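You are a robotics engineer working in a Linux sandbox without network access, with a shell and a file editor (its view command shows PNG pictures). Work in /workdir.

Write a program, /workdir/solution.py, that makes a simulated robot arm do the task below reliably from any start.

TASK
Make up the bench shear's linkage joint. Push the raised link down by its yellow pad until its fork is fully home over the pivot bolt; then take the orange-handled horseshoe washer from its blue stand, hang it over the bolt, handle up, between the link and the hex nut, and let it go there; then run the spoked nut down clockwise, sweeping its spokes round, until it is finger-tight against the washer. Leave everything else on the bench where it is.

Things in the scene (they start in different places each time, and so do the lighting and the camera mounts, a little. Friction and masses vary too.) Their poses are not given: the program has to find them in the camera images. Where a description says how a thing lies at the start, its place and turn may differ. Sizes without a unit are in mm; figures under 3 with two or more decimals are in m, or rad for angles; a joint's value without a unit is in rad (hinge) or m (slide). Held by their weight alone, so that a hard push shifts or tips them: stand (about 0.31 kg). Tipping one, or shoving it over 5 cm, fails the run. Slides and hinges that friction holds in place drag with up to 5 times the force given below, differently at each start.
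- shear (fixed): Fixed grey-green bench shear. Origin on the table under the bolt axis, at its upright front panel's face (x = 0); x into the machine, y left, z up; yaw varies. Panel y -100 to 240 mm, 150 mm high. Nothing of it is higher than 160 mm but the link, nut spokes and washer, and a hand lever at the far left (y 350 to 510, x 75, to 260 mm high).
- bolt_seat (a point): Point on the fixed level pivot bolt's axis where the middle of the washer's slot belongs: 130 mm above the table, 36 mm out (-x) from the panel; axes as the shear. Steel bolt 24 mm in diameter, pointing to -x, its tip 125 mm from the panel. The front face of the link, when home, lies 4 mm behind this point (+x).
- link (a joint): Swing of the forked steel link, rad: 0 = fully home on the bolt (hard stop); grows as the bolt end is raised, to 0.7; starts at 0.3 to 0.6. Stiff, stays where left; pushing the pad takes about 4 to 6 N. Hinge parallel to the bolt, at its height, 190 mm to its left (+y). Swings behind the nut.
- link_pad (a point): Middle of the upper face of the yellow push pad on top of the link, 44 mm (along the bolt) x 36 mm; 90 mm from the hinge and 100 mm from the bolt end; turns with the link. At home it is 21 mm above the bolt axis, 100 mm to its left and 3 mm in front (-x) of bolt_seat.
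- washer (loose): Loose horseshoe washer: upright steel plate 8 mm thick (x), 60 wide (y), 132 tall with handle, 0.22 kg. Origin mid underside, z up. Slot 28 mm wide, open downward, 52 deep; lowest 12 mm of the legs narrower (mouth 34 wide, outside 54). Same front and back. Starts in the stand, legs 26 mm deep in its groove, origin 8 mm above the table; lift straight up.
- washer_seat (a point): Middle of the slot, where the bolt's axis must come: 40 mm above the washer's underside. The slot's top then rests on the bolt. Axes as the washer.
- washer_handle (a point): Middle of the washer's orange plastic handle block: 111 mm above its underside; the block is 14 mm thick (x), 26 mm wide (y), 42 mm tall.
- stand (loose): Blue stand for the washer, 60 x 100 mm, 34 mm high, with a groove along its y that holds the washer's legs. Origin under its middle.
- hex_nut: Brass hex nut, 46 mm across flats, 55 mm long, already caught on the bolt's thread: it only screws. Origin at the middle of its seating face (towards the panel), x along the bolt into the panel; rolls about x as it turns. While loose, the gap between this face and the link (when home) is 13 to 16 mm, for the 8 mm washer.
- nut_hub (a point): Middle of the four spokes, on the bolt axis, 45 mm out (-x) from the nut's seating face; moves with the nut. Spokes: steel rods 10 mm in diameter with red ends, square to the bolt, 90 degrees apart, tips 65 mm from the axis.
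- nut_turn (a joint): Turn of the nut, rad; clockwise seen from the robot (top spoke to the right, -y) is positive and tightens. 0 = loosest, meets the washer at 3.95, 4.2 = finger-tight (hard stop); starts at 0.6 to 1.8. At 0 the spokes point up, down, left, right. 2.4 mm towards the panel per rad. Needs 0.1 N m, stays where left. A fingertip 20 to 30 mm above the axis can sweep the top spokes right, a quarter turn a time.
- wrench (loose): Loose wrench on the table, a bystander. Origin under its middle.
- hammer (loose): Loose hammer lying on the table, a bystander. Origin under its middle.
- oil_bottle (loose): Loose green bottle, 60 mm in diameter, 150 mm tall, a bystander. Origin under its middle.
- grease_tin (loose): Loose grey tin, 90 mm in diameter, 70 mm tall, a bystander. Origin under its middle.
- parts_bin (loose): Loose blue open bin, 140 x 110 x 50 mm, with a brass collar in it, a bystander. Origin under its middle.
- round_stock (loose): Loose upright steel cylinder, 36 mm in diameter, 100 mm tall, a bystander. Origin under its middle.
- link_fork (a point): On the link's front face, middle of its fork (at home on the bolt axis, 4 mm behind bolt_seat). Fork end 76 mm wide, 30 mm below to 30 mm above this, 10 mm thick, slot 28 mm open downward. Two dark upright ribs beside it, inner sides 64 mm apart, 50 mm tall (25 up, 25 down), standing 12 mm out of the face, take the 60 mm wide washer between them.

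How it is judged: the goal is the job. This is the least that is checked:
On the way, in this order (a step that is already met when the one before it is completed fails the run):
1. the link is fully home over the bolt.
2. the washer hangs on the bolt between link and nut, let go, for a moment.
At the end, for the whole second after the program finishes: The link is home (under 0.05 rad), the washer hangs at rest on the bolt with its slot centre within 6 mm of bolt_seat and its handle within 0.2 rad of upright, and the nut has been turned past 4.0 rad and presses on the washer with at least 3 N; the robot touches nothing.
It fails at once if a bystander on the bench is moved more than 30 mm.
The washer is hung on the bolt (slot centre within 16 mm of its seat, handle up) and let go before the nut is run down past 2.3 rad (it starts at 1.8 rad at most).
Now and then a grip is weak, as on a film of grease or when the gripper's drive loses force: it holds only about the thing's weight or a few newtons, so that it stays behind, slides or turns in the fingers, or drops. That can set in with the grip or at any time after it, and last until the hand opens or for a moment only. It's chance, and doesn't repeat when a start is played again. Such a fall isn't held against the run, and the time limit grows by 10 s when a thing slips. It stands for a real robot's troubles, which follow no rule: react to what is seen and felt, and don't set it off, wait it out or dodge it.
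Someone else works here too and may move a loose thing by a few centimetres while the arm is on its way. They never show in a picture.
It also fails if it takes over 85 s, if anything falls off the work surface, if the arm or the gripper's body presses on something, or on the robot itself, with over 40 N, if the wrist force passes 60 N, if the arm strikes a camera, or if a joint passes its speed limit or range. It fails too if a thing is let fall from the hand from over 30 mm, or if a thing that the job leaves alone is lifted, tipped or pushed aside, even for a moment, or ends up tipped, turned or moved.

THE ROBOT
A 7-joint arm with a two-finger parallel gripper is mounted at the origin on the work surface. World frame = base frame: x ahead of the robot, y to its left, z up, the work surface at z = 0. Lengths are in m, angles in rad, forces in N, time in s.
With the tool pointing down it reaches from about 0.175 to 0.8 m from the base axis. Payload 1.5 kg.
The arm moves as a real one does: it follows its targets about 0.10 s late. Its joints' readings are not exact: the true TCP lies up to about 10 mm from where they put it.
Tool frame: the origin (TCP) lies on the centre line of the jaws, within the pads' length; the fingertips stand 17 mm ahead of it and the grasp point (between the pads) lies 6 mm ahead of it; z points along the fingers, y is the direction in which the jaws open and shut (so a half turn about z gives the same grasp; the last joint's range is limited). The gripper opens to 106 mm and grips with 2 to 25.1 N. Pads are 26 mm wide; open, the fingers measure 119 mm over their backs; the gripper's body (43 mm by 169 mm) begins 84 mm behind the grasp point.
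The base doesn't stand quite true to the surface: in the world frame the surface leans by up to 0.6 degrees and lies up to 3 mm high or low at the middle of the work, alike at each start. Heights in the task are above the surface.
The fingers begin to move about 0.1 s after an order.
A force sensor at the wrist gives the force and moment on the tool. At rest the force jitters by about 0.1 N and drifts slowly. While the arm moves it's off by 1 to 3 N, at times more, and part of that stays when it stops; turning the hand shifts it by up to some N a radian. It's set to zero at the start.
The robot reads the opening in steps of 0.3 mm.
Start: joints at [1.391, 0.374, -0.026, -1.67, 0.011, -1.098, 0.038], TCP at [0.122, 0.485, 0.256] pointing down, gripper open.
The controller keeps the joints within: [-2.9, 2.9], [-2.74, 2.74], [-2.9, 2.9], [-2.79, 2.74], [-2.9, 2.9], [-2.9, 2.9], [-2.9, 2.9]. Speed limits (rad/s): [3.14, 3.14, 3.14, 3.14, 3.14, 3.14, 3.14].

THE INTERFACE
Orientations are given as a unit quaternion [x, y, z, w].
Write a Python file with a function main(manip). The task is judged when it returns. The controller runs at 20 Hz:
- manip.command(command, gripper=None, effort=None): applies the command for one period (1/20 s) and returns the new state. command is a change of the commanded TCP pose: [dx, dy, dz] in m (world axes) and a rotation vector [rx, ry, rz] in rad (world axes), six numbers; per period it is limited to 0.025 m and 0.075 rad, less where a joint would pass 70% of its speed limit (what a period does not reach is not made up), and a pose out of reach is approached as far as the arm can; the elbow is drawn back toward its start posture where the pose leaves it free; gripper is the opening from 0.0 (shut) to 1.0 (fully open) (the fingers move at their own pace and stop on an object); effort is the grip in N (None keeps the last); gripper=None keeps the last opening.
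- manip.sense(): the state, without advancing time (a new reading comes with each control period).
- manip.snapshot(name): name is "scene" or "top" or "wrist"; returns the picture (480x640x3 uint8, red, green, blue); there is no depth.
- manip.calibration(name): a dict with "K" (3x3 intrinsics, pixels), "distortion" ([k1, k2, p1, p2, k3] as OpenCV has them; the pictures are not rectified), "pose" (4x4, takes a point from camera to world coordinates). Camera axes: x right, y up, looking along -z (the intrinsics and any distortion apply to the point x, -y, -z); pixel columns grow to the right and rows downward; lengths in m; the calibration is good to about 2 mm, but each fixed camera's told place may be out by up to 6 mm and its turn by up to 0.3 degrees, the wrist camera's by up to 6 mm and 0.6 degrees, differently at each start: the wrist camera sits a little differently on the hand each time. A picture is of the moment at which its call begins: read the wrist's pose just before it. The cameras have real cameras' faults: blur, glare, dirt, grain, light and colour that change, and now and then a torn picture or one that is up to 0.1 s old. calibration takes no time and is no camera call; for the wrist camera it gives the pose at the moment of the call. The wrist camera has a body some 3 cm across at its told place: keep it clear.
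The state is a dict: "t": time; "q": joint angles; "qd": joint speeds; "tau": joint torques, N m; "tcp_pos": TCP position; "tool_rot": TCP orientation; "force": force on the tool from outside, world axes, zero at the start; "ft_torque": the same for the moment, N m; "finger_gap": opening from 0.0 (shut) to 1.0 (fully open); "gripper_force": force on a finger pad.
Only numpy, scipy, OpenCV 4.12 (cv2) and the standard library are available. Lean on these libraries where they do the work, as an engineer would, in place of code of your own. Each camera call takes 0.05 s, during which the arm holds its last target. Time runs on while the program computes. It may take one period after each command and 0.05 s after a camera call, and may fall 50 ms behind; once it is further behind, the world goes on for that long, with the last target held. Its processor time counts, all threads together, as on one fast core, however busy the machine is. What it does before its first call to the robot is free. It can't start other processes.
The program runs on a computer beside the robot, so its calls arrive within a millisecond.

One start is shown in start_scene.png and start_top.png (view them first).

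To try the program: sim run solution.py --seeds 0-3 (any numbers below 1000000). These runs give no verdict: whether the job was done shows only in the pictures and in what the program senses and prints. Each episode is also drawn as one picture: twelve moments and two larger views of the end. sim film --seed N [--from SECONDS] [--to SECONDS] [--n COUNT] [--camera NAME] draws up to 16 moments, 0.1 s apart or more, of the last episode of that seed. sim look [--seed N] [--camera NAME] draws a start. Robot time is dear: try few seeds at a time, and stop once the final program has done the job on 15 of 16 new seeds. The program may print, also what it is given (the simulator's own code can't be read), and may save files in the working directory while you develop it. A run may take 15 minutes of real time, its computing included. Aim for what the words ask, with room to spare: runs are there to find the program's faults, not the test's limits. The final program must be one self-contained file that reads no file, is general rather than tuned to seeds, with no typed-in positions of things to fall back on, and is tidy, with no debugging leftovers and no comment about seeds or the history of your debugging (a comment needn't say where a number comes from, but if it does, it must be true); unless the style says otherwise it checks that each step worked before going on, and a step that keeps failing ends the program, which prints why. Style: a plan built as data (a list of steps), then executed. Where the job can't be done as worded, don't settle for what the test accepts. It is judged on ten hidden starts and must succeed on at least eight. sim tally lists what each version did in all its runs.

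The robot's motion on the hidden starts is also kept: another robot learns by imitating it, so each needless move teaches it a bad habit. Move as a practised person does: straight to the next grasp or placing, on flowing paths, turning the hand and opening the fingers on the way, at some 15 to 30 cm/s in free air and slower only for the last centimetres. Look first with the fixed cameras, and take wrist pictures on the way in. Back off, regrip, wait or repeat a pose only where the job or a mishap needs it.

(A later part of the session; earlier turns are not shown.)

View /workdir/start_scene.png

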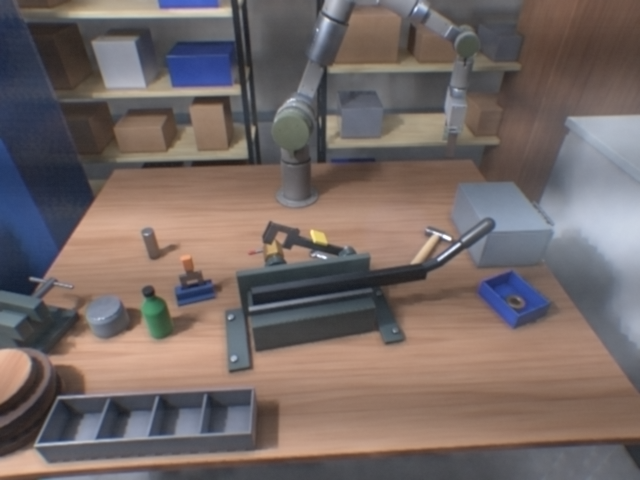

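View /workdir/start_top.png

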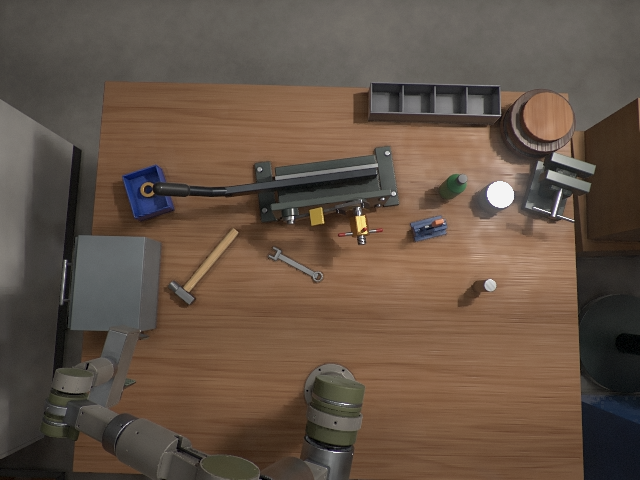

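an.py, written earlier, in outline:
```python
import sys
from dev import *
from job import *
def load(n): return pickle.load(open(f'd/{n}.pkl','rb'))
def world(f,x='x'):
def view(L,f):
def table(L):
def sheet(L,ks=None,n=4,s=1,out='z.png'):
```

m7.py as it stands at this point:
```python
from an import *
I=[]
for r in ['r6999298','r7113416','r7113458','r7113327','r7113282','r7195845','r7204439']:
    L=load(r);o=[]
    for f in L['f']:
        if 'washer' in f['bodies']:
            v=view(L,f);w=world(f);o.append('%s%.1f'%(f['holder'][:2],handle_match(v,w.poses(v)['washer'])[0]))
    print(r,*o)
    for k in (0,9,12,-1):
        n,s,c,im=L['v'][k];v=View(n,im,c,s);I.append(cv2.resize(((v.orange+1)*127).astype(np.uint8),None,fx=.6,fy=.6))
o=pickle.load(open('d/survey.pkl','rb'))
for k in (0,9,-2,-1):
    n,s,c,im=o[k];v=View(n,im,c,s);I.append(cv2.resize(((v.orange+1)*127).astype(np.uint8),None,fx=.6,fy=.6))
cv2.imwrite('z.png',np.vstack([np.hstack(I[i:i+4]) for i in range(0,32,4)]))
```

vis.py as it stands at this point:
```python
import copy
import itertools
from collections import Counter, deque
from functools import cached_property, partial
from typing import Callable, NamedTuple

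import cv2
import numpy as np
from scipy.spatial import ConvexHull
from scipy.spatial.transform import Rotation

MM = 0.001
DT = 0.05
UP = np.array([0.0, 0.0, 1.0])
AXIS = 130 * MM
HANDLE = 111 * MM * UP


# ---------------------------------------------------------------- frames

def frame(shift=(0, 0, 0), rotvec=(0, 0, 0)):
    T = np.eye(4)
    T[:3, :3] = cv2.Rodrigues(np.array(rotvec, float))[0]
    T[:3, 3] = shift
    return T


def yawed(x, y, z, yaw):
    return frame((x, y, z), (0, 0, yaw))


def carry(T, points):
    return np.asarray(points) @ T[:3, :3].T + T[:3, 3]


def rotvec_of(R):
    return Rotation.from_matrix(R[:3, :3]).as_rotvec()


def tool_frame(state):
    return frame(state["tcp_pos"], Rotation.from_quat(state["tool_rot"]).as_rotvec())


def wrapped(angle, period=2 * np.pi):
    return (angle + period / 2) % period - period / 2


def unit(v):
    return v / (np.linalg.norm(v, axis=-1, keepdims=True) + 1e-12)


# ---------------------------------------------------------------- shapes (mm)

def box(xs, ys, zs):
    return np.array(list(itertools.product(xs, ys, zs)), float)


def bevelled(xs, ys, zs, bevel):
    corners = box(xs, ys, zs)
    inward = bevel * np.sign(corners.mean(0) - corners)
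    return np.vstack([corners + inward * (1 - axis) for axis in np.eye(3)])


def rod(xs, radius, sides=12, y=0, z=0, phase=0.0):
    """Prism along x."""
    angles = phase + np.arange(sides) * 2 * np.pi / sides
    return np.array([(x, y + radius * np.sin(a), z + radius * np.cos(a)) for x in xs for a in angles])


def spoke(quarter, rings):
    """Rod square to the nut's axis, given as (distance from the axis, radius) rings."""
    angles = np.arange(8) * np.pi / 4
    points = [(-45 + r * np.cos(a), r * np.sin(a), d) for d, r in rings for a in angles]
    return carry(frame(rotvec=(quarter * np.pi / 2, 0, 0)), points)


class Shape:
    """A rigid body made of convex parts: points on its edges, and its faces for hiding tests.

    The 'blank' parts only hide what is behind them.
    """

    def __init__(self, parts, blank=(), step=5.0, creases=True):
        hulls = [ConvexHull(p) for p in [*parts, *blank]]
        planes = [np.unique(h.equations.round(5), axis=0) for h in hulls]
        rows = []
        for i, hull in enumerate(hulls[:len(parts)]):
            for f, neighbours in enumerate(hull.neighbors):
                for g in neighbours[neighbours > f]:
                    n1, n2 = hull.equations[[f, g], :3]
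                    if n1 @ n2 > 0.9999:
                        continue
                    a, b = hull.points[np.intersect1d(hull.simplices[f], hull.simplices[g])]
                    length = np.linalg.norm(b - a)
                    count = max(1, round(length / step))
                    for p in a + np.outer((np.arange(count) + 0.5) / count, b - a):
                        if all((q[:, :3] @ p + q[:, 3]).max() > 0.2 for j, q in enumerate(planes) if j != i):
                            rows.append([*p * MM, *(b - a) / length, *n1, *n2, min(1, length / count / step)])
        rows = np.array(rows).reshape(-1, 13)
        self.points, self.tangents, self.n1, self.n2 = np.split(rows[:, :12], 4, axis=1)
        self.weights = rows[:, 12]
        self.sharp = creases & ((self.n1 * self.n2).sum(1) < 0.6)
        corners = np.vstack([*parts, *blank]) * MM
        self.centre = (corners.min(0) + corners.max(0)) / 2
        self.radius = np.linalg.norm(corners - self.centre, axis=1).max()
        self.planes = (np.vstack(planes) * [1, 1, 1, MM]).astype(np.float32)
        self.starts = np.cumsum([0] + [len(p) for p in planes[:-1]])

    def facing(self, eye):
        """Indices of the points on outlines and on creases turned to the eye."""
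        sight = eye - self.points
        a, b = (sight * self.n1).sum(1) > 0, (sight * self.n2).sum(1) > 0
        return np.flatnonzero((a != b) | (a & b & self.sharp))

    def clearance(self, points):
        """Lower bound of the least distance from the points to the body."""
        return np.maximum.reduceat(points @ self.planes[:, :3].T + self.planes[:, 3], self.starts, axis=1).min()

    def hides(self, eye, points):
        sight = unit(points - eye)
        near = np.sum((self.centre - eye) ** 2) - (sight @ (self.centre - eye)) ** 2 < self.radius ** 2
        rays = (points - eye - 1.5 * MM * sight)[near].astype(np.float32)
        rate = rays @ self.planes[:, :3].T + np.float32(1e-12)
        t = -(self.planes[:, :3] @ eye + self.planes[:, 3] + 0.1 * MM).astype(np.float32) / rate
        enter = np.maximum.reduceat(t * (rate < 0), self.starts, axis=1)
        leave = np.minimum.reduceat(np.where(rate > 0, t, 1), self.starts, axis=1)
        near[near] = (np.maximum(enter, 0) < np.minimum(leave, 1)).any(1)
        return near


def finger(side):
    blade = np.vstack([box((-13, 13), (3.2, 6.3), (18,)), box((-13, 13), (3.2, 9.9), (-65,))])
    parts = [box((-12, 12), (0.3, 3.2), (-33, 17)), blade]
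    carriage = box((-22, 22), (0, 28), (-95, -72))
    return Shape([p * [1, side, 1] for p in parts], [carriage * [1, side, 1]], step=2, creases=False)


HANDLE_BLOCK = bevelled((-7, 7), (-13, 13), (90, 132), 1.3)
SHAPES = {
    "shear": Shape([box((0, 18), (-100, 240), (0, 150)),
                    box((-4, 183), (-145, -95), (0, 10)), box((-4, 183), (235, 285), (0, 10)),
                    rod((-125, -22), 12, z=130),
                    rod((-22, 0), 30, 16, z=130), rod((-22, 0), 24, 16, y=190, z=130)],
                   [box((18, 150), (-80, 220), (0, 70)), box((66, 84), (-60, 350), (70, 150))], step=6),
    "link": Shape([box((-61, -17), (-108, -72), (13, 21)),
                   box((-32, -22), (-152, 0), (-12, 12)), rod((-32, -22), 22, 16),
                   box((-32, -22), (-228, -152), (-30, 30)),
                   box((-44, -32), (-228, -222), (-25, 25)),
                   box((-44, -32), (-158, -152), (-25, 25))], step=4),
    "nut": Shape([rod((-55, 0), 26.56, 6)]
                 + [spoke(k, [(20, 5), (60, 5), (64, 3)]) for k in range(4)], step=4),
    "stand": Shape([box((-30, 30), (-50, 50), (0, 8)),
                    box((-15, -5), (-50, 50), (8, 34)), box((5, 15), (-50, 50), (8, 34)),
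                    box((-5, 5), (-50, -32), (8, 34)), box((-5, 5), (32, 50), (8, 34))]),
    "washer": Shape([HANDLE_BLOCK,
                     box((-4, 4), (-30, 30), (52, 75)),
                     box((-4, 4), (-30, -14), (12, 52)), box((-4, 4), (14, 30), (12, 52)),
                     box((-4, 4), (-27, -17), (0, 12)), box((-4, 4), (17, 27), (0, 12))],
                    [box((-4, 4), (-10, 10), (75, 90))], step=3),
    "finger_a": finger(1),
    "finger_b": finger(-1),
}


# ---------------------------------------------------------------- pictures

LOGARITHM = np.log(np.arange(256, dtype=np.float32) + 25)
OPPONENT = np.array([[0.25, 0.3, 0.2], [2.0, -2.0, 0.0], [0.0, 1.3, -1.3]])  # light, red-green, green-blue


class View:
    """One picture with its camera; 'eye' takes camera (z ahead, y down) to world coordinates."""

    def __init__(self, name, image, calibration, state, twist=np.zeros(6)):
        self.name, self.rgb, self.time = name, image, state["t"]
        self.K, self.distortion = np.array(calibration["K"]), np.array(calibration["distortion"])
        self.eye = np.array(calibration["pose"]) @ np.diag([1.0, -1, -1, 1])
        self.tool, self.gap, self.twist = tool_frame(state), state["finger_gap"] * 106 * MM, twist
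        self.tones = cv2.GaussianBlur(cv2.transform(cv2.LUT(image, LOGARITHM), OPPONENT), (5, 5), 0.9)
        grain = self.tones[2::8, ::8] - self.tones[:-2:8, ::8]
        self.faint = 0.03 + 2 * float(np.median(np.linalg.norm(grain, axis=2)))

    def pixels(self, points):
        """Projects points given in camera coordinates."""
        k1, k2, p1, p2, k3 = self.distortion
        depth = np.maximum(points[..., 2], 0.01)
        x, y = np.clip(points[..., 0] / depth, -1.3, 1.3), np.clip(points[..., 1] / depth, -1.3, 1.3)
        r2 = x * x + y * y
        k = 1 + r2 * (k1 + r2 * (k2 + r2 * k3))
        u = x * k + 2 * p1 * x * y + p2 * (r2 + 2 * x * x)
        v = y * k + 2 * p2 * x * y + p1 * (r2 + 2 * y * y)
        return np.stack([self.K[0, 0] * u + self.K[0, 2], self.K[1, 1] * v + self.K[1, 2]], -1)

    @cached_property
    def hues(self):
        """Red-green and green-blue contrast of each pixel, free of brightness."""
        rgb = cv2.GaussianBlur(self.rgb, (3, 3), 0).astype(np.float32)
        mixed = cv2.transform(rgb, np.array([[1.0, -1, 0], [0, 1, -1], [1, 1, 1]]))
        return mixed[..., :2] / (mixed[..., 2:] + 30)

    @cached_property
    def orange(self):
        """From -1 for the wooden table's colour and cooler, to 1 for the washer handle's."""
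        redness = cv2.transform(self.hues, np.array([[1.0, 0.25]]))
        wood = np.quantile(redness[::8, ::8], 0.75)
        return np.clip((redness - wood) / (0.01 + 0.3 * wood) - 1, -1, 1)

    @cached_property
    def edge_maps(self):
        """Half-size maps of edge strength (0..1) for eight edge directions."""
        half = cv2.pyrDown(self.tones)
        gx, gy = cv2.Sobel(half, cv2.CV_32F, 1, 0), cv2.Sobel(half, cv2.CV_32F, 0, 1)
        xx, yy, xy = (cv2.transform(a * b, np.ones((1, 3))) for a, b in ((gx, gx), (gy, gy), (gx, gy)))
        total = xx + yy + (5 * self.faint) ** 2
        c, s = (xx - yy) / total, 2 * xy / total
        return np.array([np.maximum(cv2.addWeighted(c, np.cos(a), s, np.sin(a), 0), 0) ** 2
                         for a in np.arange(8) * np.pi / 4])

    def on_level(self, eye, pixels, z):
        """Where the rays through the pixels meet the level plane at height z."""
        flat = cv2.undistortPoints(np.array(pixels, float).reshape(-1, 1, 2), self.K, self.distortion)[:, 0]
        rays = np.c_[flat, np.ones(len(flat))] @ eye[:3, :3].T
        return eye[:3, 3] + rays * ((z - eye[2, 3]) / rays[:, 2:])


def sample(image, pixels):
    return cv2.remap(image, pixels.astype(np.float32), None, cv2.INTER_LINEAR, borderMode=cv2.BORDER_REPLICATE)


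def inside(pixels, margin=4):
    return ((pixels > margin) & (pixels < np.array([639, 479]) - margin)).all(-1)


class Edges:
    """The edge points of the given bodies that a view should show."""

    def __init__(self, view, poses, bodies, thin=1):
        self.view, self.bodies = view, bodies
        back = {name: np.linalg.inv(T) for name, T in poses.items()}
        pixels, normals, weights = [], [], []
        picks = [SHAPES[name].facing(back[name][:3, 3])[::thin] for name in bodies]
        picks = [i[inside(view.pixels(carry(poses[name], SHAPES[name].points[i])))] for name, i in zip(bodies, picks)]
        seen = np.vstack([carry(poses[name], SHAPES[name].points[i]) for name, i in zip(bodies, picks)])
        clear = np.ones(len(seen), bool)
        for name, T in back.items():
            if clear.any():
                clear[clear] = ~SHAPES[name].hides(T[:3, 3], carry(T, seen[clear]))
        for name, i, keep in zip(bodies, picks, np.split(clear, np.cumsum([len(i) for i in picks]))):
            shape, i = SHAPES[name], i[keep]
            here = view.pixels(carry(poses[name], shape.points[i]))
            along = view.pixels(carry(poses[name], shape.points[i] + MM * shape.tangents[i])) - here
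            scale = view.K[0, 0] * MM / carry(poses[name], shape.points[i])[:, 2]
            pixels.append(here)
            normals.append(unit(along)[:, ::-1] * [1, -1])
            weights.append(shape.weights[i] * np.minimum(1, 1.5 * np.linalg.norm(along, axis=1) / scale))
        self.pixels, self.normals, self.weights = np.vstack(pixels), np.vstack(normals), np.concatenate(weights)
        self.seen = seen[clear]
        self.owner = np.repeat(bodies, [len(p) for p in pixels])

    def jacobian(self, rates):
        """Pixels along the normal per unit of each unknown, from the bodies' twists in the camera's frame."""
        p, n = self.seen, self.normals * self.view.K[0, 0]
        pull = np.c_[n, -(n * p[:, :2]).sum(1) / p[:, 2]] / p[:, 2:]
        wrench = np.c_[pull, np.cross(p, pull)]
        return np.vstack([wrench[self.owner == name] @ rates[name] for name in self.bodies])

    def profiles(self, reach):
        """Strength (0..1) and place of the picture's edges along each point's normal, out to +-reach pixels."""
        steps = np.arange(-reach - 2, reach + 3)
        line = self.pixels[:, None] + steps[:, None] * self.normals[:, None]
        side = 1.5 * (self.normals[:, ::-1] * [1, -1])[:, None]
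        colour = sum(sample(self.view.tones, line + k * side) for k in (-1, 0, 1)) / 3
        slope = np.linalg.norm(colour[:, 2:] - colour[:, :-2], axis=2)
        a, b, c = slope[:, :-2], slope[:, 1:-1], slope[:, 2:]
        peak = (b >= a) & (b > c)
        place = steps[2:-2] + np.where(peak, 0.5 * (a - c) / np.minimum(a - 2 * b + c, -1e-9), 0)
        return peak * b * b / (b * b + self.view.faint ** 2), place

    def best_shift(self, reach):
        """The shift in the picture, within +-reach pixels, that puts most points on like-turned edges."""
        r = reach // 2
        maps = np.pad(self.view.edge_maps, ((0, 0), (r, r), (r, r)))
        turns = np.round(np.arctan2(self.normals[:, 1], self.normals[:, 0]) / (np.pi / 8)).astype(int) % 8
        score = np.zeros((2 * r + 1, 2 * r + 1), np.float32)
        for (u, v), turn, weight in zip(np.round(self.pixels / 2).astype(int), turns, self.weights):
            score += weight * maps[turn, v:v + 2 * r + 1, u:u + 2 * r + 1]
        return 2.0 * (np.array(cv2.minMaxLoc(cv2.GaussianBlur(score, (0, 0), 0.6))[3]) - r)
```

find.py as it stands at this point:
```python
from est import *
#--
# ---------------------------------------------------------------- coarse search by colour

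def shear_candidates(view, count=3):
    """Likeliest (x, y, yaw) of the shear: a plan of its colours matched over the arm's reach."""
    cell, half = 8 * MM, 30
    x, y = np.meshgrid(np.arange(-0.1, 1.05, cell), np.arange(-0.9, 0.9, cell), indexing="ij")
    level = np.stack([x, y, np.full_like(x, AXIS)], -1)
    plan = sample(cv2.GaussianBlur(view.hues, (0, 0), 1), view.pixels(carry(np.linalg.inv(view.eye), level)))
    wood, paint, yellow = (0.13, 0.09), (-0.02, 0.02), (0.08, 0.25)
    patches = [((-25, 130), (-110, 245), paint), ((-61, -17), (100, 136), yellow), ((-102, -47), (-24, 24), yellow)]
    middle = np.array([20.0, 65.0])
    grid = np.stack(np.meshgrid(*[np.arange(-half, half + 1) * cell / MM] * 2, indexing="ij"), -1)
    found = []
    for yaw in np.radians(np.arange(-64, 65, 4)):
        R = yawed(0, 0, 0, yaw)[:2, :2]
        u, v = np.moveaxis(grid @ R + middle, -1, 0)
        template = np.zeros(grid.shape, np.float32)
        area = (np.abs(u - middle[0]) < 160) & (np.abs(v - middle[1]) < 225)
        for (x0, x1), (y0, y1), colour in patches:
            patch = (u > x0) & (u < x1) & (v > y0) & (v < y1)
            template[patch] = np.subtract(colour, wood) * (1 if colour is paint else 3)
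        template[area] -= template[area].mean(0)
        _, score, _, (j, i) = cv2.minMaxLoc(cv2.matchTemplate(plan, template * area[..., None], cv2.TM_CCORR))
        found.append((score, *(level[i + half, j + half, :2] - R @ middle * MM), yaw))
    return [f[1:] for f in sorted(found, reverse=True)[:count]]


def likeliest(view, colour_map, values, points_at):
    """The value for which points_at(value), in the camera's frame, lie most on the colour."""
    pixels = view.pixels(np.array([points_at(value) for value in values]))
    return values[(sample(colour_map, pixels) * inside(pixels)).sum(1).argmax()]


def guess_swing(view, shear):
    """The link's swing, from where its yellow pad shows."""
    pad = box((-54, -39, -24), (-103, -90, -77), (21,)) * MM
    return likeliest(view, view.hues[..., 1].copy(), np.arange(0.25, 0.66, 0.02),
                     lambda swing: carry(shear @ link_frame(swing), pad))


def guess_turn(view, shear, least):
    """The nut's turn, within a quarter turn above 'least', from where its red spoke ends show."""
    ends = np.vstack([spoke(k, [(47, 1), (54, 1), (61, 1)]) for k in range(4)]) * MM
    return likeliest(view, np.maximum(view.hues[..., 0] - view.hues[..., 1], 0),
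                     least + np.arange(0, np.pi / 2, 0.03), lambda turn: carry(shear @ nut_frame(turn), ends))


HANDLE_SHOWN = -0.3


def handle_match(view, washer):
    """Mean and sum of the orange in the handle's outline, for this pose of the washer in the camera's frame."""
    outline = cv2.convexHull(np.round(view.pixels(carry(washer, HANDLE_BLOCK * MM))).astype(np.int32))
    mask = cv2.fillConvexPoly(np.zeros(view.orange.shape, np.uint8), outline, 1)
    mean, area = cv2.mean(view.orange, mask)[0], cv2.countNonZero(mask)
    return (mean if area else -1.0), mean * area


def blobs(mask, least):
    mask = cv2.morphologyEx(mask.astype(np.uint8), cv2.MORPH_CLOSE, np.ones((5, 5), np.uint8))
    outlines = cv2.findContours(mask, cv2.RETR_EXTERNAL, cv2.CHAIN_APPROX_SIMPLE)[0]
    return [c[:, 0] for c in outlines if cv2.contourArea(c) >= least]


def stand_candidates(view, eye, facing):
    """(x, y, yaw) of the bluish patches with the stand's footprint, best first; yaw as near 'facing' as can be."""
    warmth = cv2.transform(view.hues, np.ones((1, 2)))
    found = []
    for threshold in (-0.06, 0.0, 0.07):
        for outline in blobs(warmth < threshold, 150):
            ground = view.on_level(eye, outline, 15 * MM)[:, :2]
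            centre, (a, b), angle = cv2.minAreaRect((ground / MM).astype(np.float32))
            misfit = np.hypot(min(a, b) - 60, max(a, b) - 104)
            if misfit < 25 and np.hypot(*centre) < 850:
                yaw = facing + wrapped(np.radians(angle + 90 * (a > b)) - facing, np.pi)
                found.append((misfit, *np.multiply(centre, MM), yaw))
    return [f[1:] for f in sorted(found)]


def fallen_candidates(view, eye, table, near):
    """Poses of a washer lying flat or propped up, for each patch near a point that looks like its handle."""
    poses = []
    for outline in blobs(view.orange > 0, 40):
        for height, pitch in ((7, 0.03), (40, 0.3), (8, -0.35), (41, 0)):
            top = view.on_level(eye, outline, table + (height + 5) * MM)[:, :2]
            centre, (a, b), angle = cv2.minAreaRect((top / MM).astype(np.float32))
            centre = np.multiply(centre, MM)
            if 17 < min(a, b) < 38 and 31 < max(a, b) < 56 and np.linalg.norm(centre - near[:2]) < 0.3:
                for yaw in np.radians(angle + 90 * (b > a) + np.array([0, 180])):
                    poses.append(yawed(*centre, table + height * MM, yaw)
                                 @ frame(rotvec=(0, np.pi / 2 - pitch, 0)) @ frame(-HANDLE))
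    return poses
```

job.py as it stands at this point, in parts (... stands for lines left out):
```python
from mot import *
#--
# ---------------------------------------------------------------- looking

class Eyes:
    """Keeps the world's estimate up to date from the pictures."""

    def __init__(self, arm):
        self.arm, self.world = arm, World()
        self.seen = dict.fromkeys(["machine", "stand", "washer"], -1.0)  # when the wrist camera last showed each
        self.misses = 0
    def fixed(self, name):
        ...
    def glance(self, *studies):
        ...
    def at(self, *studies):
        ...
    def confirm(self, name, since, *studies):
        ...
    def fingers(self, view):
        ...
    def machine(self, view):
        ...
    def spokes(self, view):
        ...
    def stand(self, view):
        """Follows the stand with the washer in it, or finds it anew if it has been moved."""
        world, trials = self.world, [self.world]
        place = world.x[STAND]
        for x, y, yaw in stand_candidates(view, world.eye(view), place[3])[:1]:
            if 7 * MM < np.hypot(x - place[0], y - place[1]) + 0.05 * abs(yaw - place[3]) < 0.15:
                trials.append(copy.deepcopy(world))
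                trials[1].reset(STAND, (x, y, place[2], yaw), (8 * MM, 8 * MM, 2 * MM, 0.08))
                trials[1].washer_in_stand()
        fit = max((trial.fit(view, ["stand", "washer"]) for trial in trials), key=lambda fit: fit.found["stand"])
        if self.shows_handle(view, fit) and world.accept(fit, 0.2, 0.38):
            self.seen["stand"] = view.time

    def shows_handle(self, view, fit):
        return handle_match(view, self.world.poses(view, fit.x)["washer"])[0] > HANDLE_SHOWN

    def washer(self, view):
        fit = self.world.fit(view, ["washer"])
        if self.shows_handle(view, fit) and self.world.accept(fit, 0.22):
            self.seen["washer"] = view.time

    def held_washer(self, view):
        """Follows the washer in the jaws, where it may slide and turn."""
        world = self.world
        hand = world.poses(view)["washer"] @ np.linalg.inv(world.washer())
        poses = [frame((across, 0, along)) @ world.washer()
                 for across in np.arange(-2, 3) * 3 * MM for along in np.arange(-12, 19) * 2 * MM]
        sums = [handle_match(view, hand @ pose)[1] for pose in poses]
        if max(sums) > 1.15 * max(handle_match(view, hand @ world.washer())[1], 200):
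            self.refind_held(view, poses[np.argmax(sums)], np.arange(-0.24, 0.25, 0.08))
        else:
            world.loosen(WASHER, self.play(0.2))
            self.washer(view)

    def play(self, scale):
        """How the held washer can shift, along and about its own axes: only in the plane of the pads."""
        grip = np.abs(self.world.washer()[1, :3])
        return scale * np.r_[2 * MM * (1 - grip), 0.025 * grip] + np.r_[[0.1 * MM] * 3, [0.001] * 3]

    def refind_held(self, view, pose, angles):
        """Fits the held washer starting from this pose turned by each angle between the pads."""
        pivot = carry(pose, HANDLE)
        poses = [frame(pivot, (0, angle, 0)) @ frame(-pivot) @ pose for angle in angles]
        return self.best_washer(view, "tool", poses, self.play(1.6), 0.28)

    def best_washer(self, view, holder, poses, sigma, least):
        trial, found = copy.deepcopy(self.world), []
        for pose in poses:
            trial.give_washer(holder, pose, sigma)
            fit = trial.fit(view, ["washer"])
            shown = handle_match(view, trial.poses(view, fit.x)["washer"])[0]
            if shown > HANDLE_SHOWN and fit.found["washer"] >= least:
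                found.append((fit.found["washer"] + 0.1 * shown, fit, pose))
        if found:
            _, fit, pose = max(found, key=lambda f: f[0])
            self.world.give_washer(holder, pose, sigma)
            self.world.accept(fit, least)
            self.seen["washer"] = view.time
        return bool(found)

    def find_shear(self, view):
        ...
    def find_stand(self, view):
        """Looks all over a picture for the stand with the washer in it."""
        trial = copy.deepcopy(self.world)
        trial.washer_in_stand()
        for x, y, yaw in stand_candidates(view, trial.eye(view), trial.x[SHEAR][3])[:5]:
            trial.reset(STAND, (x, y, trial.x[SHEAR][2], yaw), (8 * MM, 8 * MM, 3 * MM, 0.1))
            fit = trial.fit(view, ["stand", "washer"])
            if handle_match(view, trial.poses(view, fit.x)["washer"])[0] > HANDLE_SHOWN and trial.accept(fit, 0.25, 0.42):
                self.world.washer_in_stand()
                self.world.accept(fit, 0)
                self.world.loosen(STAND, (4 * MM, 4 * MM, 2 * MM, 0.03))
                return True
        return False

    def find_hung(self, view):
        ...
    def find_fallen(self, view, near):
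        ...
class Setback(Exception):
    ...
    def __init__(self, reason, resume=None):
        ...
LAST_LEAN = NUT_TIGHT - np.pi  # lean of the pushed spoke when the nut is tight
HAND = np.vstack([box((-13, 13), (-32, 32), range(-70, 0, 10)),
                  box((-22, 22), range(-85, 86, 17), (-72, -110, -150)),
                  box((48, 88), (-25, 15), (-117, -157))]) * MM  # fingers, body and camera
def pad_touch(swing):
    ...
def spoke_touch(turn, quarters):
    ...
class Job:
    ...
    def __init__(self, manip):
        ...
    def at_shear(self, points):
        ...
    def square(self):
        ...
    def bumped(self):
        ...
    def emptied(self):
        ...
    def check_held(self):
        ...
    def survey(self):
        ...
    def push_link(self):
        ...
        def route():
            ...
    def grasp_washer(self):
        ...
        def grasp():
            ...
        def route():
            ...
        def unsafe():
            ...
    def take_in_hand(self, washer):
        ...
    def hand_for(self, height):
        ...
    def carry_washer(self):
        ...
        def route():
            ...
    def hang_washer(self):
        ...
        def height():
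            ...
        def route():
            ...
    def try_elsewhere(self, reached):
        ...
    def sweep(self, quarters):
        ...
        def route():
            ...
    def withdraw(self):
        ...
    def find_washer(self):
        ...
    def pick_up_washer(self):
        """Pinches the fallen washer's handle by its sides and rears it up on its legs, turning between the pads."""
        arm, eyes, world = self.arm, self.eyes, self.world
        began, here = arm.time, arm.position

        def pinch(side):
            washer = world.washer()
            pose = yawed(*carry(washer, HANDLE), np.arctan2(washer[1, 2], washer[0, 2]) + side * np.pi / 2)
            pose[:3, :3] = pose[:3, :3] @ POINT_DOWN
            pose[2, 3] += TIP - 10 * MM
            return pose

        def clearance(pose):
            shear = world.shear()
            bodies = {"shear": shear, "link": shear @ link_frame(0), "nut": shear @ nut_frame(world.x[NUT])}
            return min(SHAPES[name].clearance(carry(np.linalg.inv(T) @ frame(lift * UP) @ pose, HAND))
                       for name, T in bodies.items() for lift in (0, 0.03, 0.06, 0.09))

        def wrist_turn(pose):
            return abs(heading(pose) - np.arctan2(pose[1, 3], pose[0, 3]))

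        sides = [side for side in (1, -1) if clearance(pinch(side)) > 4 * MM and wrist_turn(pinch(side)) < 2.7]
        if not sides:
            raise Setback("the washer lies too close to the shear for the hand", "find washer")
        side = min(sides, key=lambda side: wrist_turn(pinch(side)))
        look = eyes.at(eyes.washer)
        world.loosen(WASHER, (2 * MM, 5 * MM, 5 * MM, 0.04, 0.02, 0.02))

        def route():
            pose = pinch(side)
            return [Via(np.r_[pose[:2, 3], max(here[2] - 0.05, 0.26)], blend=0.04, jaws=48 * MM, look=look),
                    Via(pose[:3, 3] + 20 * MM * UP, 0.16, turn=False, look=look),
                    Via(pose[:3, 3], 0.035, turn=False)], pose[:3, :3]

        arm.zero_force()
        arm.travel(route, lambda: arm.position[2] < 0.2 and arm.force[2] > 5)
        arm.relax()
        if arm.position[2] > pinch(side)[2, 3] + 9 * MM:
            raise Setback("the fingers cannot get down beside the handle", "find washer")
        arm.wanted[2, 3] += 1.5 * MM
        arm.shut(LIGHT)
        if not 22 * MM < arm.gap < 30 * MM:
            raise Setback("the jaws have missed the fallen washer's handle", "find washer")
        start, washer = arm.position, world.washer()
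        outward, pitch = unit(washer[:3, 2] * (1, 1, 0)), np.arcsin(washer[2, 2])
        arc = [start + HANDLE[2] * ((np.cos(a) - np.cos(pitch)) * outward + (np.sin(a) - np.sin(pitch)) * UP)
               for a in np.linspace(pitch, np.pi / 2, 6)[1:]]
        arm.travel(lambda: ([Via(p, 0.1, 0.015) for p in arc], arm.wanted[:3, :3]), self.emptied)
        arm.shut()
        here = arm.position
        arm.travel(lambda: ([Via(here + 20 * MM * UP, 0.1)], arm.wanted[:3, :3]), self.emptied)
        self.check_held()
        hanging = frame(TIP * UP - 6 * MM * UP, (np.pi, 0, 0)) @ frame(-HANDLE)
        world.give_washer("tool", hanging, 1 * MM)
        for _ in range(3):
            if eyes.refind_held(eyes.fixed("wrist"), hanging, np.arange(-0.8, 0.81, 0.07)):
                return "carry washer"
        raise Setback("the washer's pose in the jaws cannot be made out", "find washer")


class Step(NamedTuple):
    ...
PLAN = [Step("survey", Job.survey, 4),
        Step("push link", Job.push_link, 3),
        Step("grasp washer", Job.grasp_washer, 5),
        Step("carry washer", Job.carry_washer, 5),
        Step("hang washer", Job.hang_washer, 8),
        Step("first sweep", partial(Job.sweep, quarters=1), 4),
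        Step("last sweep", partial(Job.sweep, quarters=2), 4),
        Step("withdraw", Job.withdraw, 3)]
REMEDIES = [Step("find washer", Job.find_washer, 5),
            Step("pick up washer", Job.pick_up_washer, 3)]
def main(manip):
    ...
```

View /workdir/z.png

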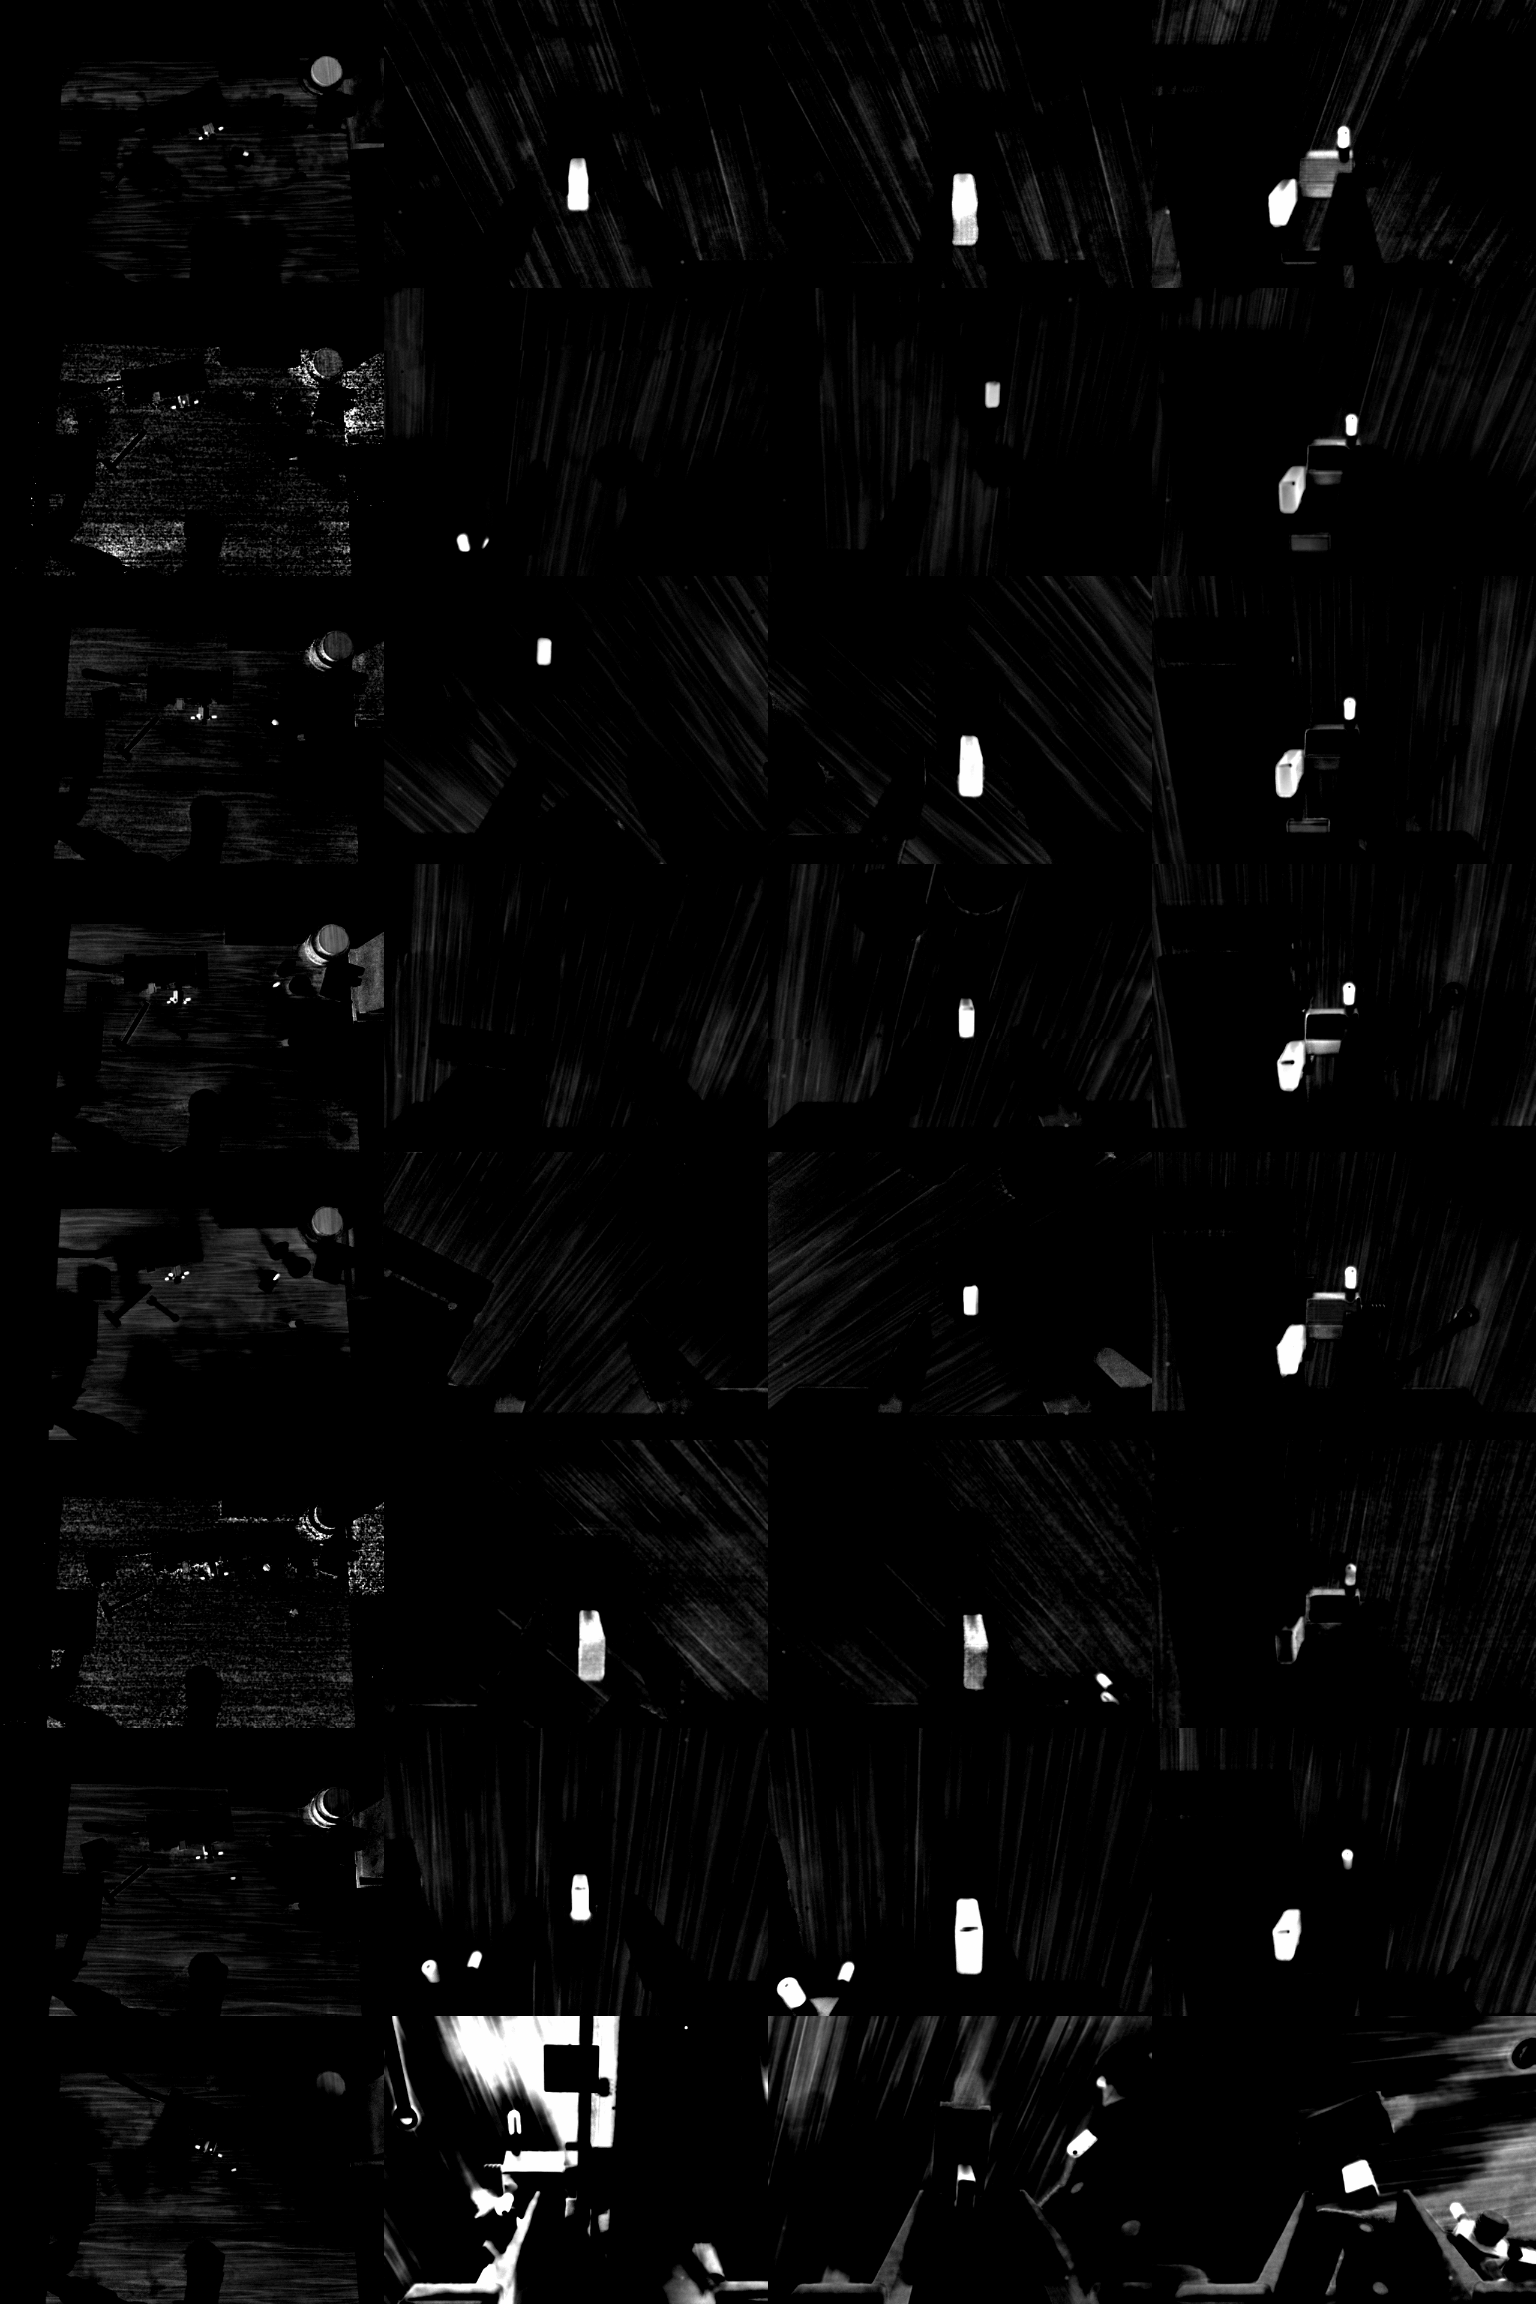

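```bash
cd /workdir; python3 - <<'E'
s=open('vis.py').read()
a=s.index('    def orange(');b=s.index('    @cached_property\n    def edge_maps')
s=s[:a]+'''    def orange(self):
        """How orange each pixel is, in a measure that holds up in both shade and glare."""
        rgb = cv2.GaussianBlur(self.rgb, (3, 3), 0).astype(np.float32)
        mixed = cv2.transform(rgb, np.array([[1.0, -0.6, -0.4], [1, 1, 1]]))
        return mixed[..., 0] / np.sqrt(mixed[..., 1] + 30)

'''+s[b:]
s=s.replace('''        turns = np.round(np.arctan2(self.normals[:, 1], self.normals[:, 0]) / (np.pi / 8)).astype(int) % 8
''','').replace("turns, self.weights)","self.turns, self.weights)")
s=s.replace("        self.seen = seen[clear]\n","        self.seen = seen[clear]\n        self.turns = np.round(np.arctan2(self.normals[:, 1], self.normals[:, 0]) / (np.pi / 8)).astype(int) % 8\n")
s+='''
    def scores(self, moves):
        """How well the points lie on like-turned edges after each of these rigid moves in the camera's frame."""
        pixels = self.view.pixels(self.seen @ moves[:, :3, :3].transpose(0, 2, 1) + moves[:, None, :3, 3])
        u, v = np.moveaxis(np.round(np.clip(pixels / 2, 0, (319, 239))).astype(int), -1, 0)
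        rarity = 1 / np.sqrt(np.bincount(self.turns, self.weights, 8) + 2)
        return self.view.edge_maps[self.turns, v, u] @ (self.weights * rarity[self.turns])
'''
open('vis.py','w').write(s)
s=open('find.py').read()
a=s.index('HANDLE_SHOWN');b=s.index('def blobs')
s=s[:a]+'''def handle_contrast(view, washer):
    """How much more orange the handle's outline is than its surroundings, for a pose in the camera's frame."""
    outline = cv2.convexHull(np.round(view.pixels(carry(washer, HANDLE_BLOCK * MM))).astype(np.int32))
    within = cv2.fillConvexPoly(np.zeros(view.orange.shape, np.uint8), outline, 1)
    around = cv2.dilate(within, np.ones((19, 19), np.uint8)) > within
    if cv2.countNonZero(within) < 10:
        return 0.0
    return np.quantile(view.orange[within > 0], 0.7) / max(np.quantile(view.orange[around], 0.7), 1.5)


'''+s[b:]
s=s.replace('''    poses = []
    for outline in blobs(view.orange > 0, 40):
''','''    poses, wood = [], np.quantile(view.orange[::8, ::8], 0.75)
    for outline in [c for level in (1.2, 1.5) for c in blobs(view.orange > level * wood, 40)]:
''')
open('find.py','w').write(s)
s=open('job.py').read()
a=s.index('    def shows_handle');b=s.index('    def washer(self')
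s=s[:a]+s[b:]
s=s.replace("self.shows_handle(view, fit)","shows_handle(self.world, view, fit)")
s=s.replace('''class Eyes:''','''def shows_handle(world, view, fit):
    return handle_contrast(view, world.poses(view, fit.x)["washer"]) > 1.08


class Eyes:''')
a=s.index('    def held_washer');b=s.index('    def play(')
s=s[:a]+'''    def held_washer(self, view):
        """Follows the washer in the jaws, where it may slide and turn."""
        world = self.world
        poses, held = world.poses(view), world.washer()
        hand, pivot = poses["washer"] @ np.linalg.inv(held), carry(held, HANDLE)
        turns = [frame(pivot, (0, angle, 0)) @ frame(-pivot) for angle in np.arange(-8, 9) * 0.03]
        shifts = [frame((across * MM, 0, along * MM)) for across in range(-6, 7, 2) for along in range(-20, 37, 2)]
        slips = (np.array(shifts)[:, None] @ np.array(turns)).reshape(-1, 4, 4)
        scores = Edges(view, poses, ["washer"], 2).scores(hand @ slips @ np.linalg.inv(hand))
        world.loosen(WASHER, self.play(0.2))
        stayed = world.fit(view, ["washer"]).found["washer"]
        slipped = slips[np.argsort(-scores)[:3]] @ held
        if not self.best_washer(view, "tool", slipped, self.play(1), max(0.33, stayed + 0.1)):
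            self.washer(view)

'''+s[b:]
a=s.index('    def refind_held');b=s.index('    def best_washer')
s=s[:a]+s[b:]
s=s.replace('''            shown = handle_match(view, trial.poses(view, fit.x)["washer"])[0]
            if shown > HANDLE_SHOWN and fit.found["washer"] >= least:
                found.append((fit.found["washer"] + 0.1 * shown, fit, pose))
''','''            if fit.found["washer"] >= least and shows_handle(trial, view, fit):
                found.append((fit, pose))
''').replace("_, fit, pose = max(found, key=lambda f: f[0])",'fit, pose = max(found, key=lambda f: f[0].found["washer"])')
s=s.replace('handle_match(view, trial.poses(view, fit.x)["washer"])[0] > HANDLE_SHOWN and','shows_handle(trial, view, fit) and')
s=s.replace('''        hanging = frame(TIP * UP - 6 * MM * UP, (np.pi, 0, 0)) @ frame(-HANDLE)
        world.give_washer("tool", hanging, 1 * MM)
''','''        hanging = [frame((TIP - 8 * MM) * UP, (0, np.pi + angle, 0)) @ frame(-HANDLE)
                   for angle in np.arange(-0.9, 0.91, 0.06)]
        world.give_washer("tool", hanging[15], 1 * MM)
''').replace('''eyes.refind_held(eyes.fixed("wrist"), hanging, np.arange(-0.8, 0.81, 0.07))''','''eyes.best_washer(eyes.fixed("wrist"), "tool", hanging, eyes.play(2), 0.33)''')
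open('job.py','w').write(s)
E
cat > m7.py <<'E'
from an import *
import time
for r in ['r6999298','r7113416','r7113458','r7113327','r7113282','r7195845','r7204439']:
    L=load(r);o=[];ng=[];sl=[]
    for f in L['f']:
        if 'washer' in f['bodies']:
            v=view(L,f);w=world(f);o.append('%s%.1f'%(f['holder'][:2],handle_contrast(v,w.poses(v)['washer'])))
            if f['holder']!='stand':
                w2=world(f);w2.washer_in_stand();ft=w2.fit(v,['stand','washer'])
                if ft.found['stand']>.3: ng.append('st%.1f/%.2f'%(handle_contrast(v,w2.poses(v,ft.x)['washer']),ft.found['washer']))
            if f['holder']=='tool':
                for d,a in((0,0),(-.012,0),(-.02,.1)):
                    e=Eyes(None);e.world=world(f);T=e.world.washer();e.world.give_washer('tool',frame((0,0,d),(0,a,0))@T,[4e-4,7e-4,1e-3,.005,.005,.005])
                    t=time.process_time();e.held_washer(v);t=time.process_time()-t
                    err=(e.world.washer()-T)[:3,3]*1e3;sl.append('%.0f,%.0f%s'%(err[0],err[2],'' if e.seen['washer']>0 else '!'))
                sl.append('|')
        elif f['bodies']==MACHINE and f['k']>3 and f['holder']=='stand':
            v=view(L,f);w2=world(f);w2.washer_on_bolt(-.039);ft=w2.fit(v,['washer']);ng.append('b%.1f/%.2f'%(handle_contrast(v,w2.poses(v,ft.x)['washer']),ft.found['washer']))
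    print(r,*o);print('  neg',*ng);print('  slip',*sl,t)
E
OMP_NUM_THREADS=1 python3 m7.py
```

```text
r6999298 st1.0 st1.8 st3.0 st2.8 st2.0 st2.1 to2.2 to2.2 to1.9 to2.0 to1.9 sh2.1 sh3.0 sh2.0 sh2.6 sh2.7 sh2.2
  neg b-0.0/0.28 b0.6/0.28 b-0.1/0.17 st2.4/0.24 st-0.8/0.30 st1.0/0.18 st1.1/0.15 st1.1/0.18 st0.0/0.21 st1.0/0.19 st0.9/0.24 st1.0/0.16 st1.0/0.23 st1.0/0.16
  slip -0,-0 -1,8 9,11 | -0,0 -1,8 -1,5 | -0,-0 -18,1 -18,5 | -0,-0 3,7 -17,-3 | -0,-0 8,11 8,11 | 0.19825109999999935
r7113416 st1.6 st1.7 st3.1 st3.1 st2.0 st2.1 to2.8 to2.8 to3.0 to2.9 to3.0 to2.9 to2.8 to2.7 to2.6 to2.6 sh1.7 sh2.1 sh3.2 sh2.9 sh2.9 sh1.6
  neg b0.3/0.34 b0.7/0.27 b0.4/0.20 b0.0/0.14 b0.2/0.19 b0.0/0.00 b0.0/0.00 st2.8/0.41 st-0.5/0.18 st1.0/0.33 st1.0/0.16 st0.0/0.00
  slip 0,0 5,11 10,9 | 0,0 -0,9 14,6 | 0,0 3,8 2,9 | 0,0 0,4 -0,3 | 0,0 -1,2 -0,2 | 0,0 -1,2 -0,3 | 0,0 -1,2 -0,2 | 0,0 -1,2 -13,4 | 0,0 0,5 7,5 | 0,0 2,7 7,4 | 0.14483435900000075
r7113458 st1.8 st3.3 st3.3 st2.6 st2.1 to3.1 to3.2 to3.4 to3.5 to3.5 sh2.2 sh2.7 sh3.7 sh3.5 sh3.2 sh1.7
  neg b0.3/0.40 b1.0/0.39 b0.3/0.22 b1.0/0.41 b0.0/0.39 st3.4/0.40 st-1.2/0.20
  slip -0,6 -0,6 9,7 | -0,5 -0,5 -0,3 | -0,-0 -1,1 -0,1 | -1,-0 -1,7 3,7 | -0,-0 2,4 0,4 | 0.13046446399999923
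r7113327 st1.9 st3.2 st3.4 st3.5 st2.1 st1.9 to3.6 to3.6 to3.6 to3.6 to3.5 to3.5 to3.5 to3.5 sh1.8 sh0.2 sh1.4 sh3.4 sh1.9 sh1.8
  neg b0.4/0.39 b1.0/0.34 b0.3/0.13 b1.0/0.24 b0.7/0.18 b0.0/0.00 st3.4/0.41 st-1.3/0.28 st-1.3/0.39 st0.0/0.24
  slip -0,0 -1,3 8,9 | -0,0 0,6 -2,-4 | -1,0 -1,0 -5,-4 | -1,-0 -1,8 -7,-8 | -1,-0 -0,6 -4,-4 | -0,-0 -3,-4 -4,-4 | -0,-0 3,2 -6,-6 | -0,-0 6,3 -4,-4 | 0.1441616020000005
r7113282 st1.7 st2.0 st2.3 st3.3 st1.7 st1.7 to2.1 to2.0 to2.1 to2.2 to2.5 to3.0 to3.2 to3.3 sh2.0 sh0.3 sh0.9 sh3.3 sh2.8 sh1.9
  neg b0.3/0.19 b0.7/0.35 b1.0/0.44 b0.2/0.40 b0.5/0.00 b0.0/0.00 st2.2/0.37 st0.7/0.29 st1.0/0.19 st1.1/0.19
  slip 0,0 0,4 -4,0 | 0,0 -1,2 -1,4 | 0,0 -0,2 -1,3 | 0,0 -0,2 -1,2 | 0,0 -1,0 -3,-0 | 0,0 -0,2 -1,3 | 0,0 -0,2 -1,2 | 0,0 -0,2 -1,2 | 0.21471065799999778
r7195845 st2.2 st2.3 st2.2 st1.5 st1.5 to2.1 to2.1 to2.5 to2.5 sh1.4 sh1.9 sh2.4 sh2.3 sh2.5 sh1.5
  neg b0.0/0.33 b0.4/0.18 st2.4/0.36 st-0.7/0.18 st0.0/0.00
  slip -0,-0 8,7 8,8 | -0,-0 3,8 -19,7 | -0,-0 -0,4 -1,4 | -0,-0 -0,4 0,4 | 0.2002393650000016
r7204439 st1.6 st2.1 st2.8 st2.8 st2.5 to2.7 to2.7 to2.7 to2.7 to2.8 to2.8 sh2.5 sh0.5 sh2.1 sh2.8 sh2.2 sh2.4
  neg b-0.3/0.33 b0.7/0.40 b0.2/0.11 st2.9/0.38 st-1.3/0.27 st-1.8/0.20 st1.0/0.24 st1.0/0.21 st1.0/0.25 st1.0/0.08 st1.0/0.24 st1.0/0.16 st1.0/0.25 st1.0/0.15 st1.0/0.22
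  slip -0,-0 -0,2 10,6 | -0,-0 0,2 -0,2 | -1,-0 1,4 10,5 | -0,-0 5,5 7,5 | -0,-0 3,2 2,2 | -0,-0 1,2 9,7 | 0.16670638599999776
```

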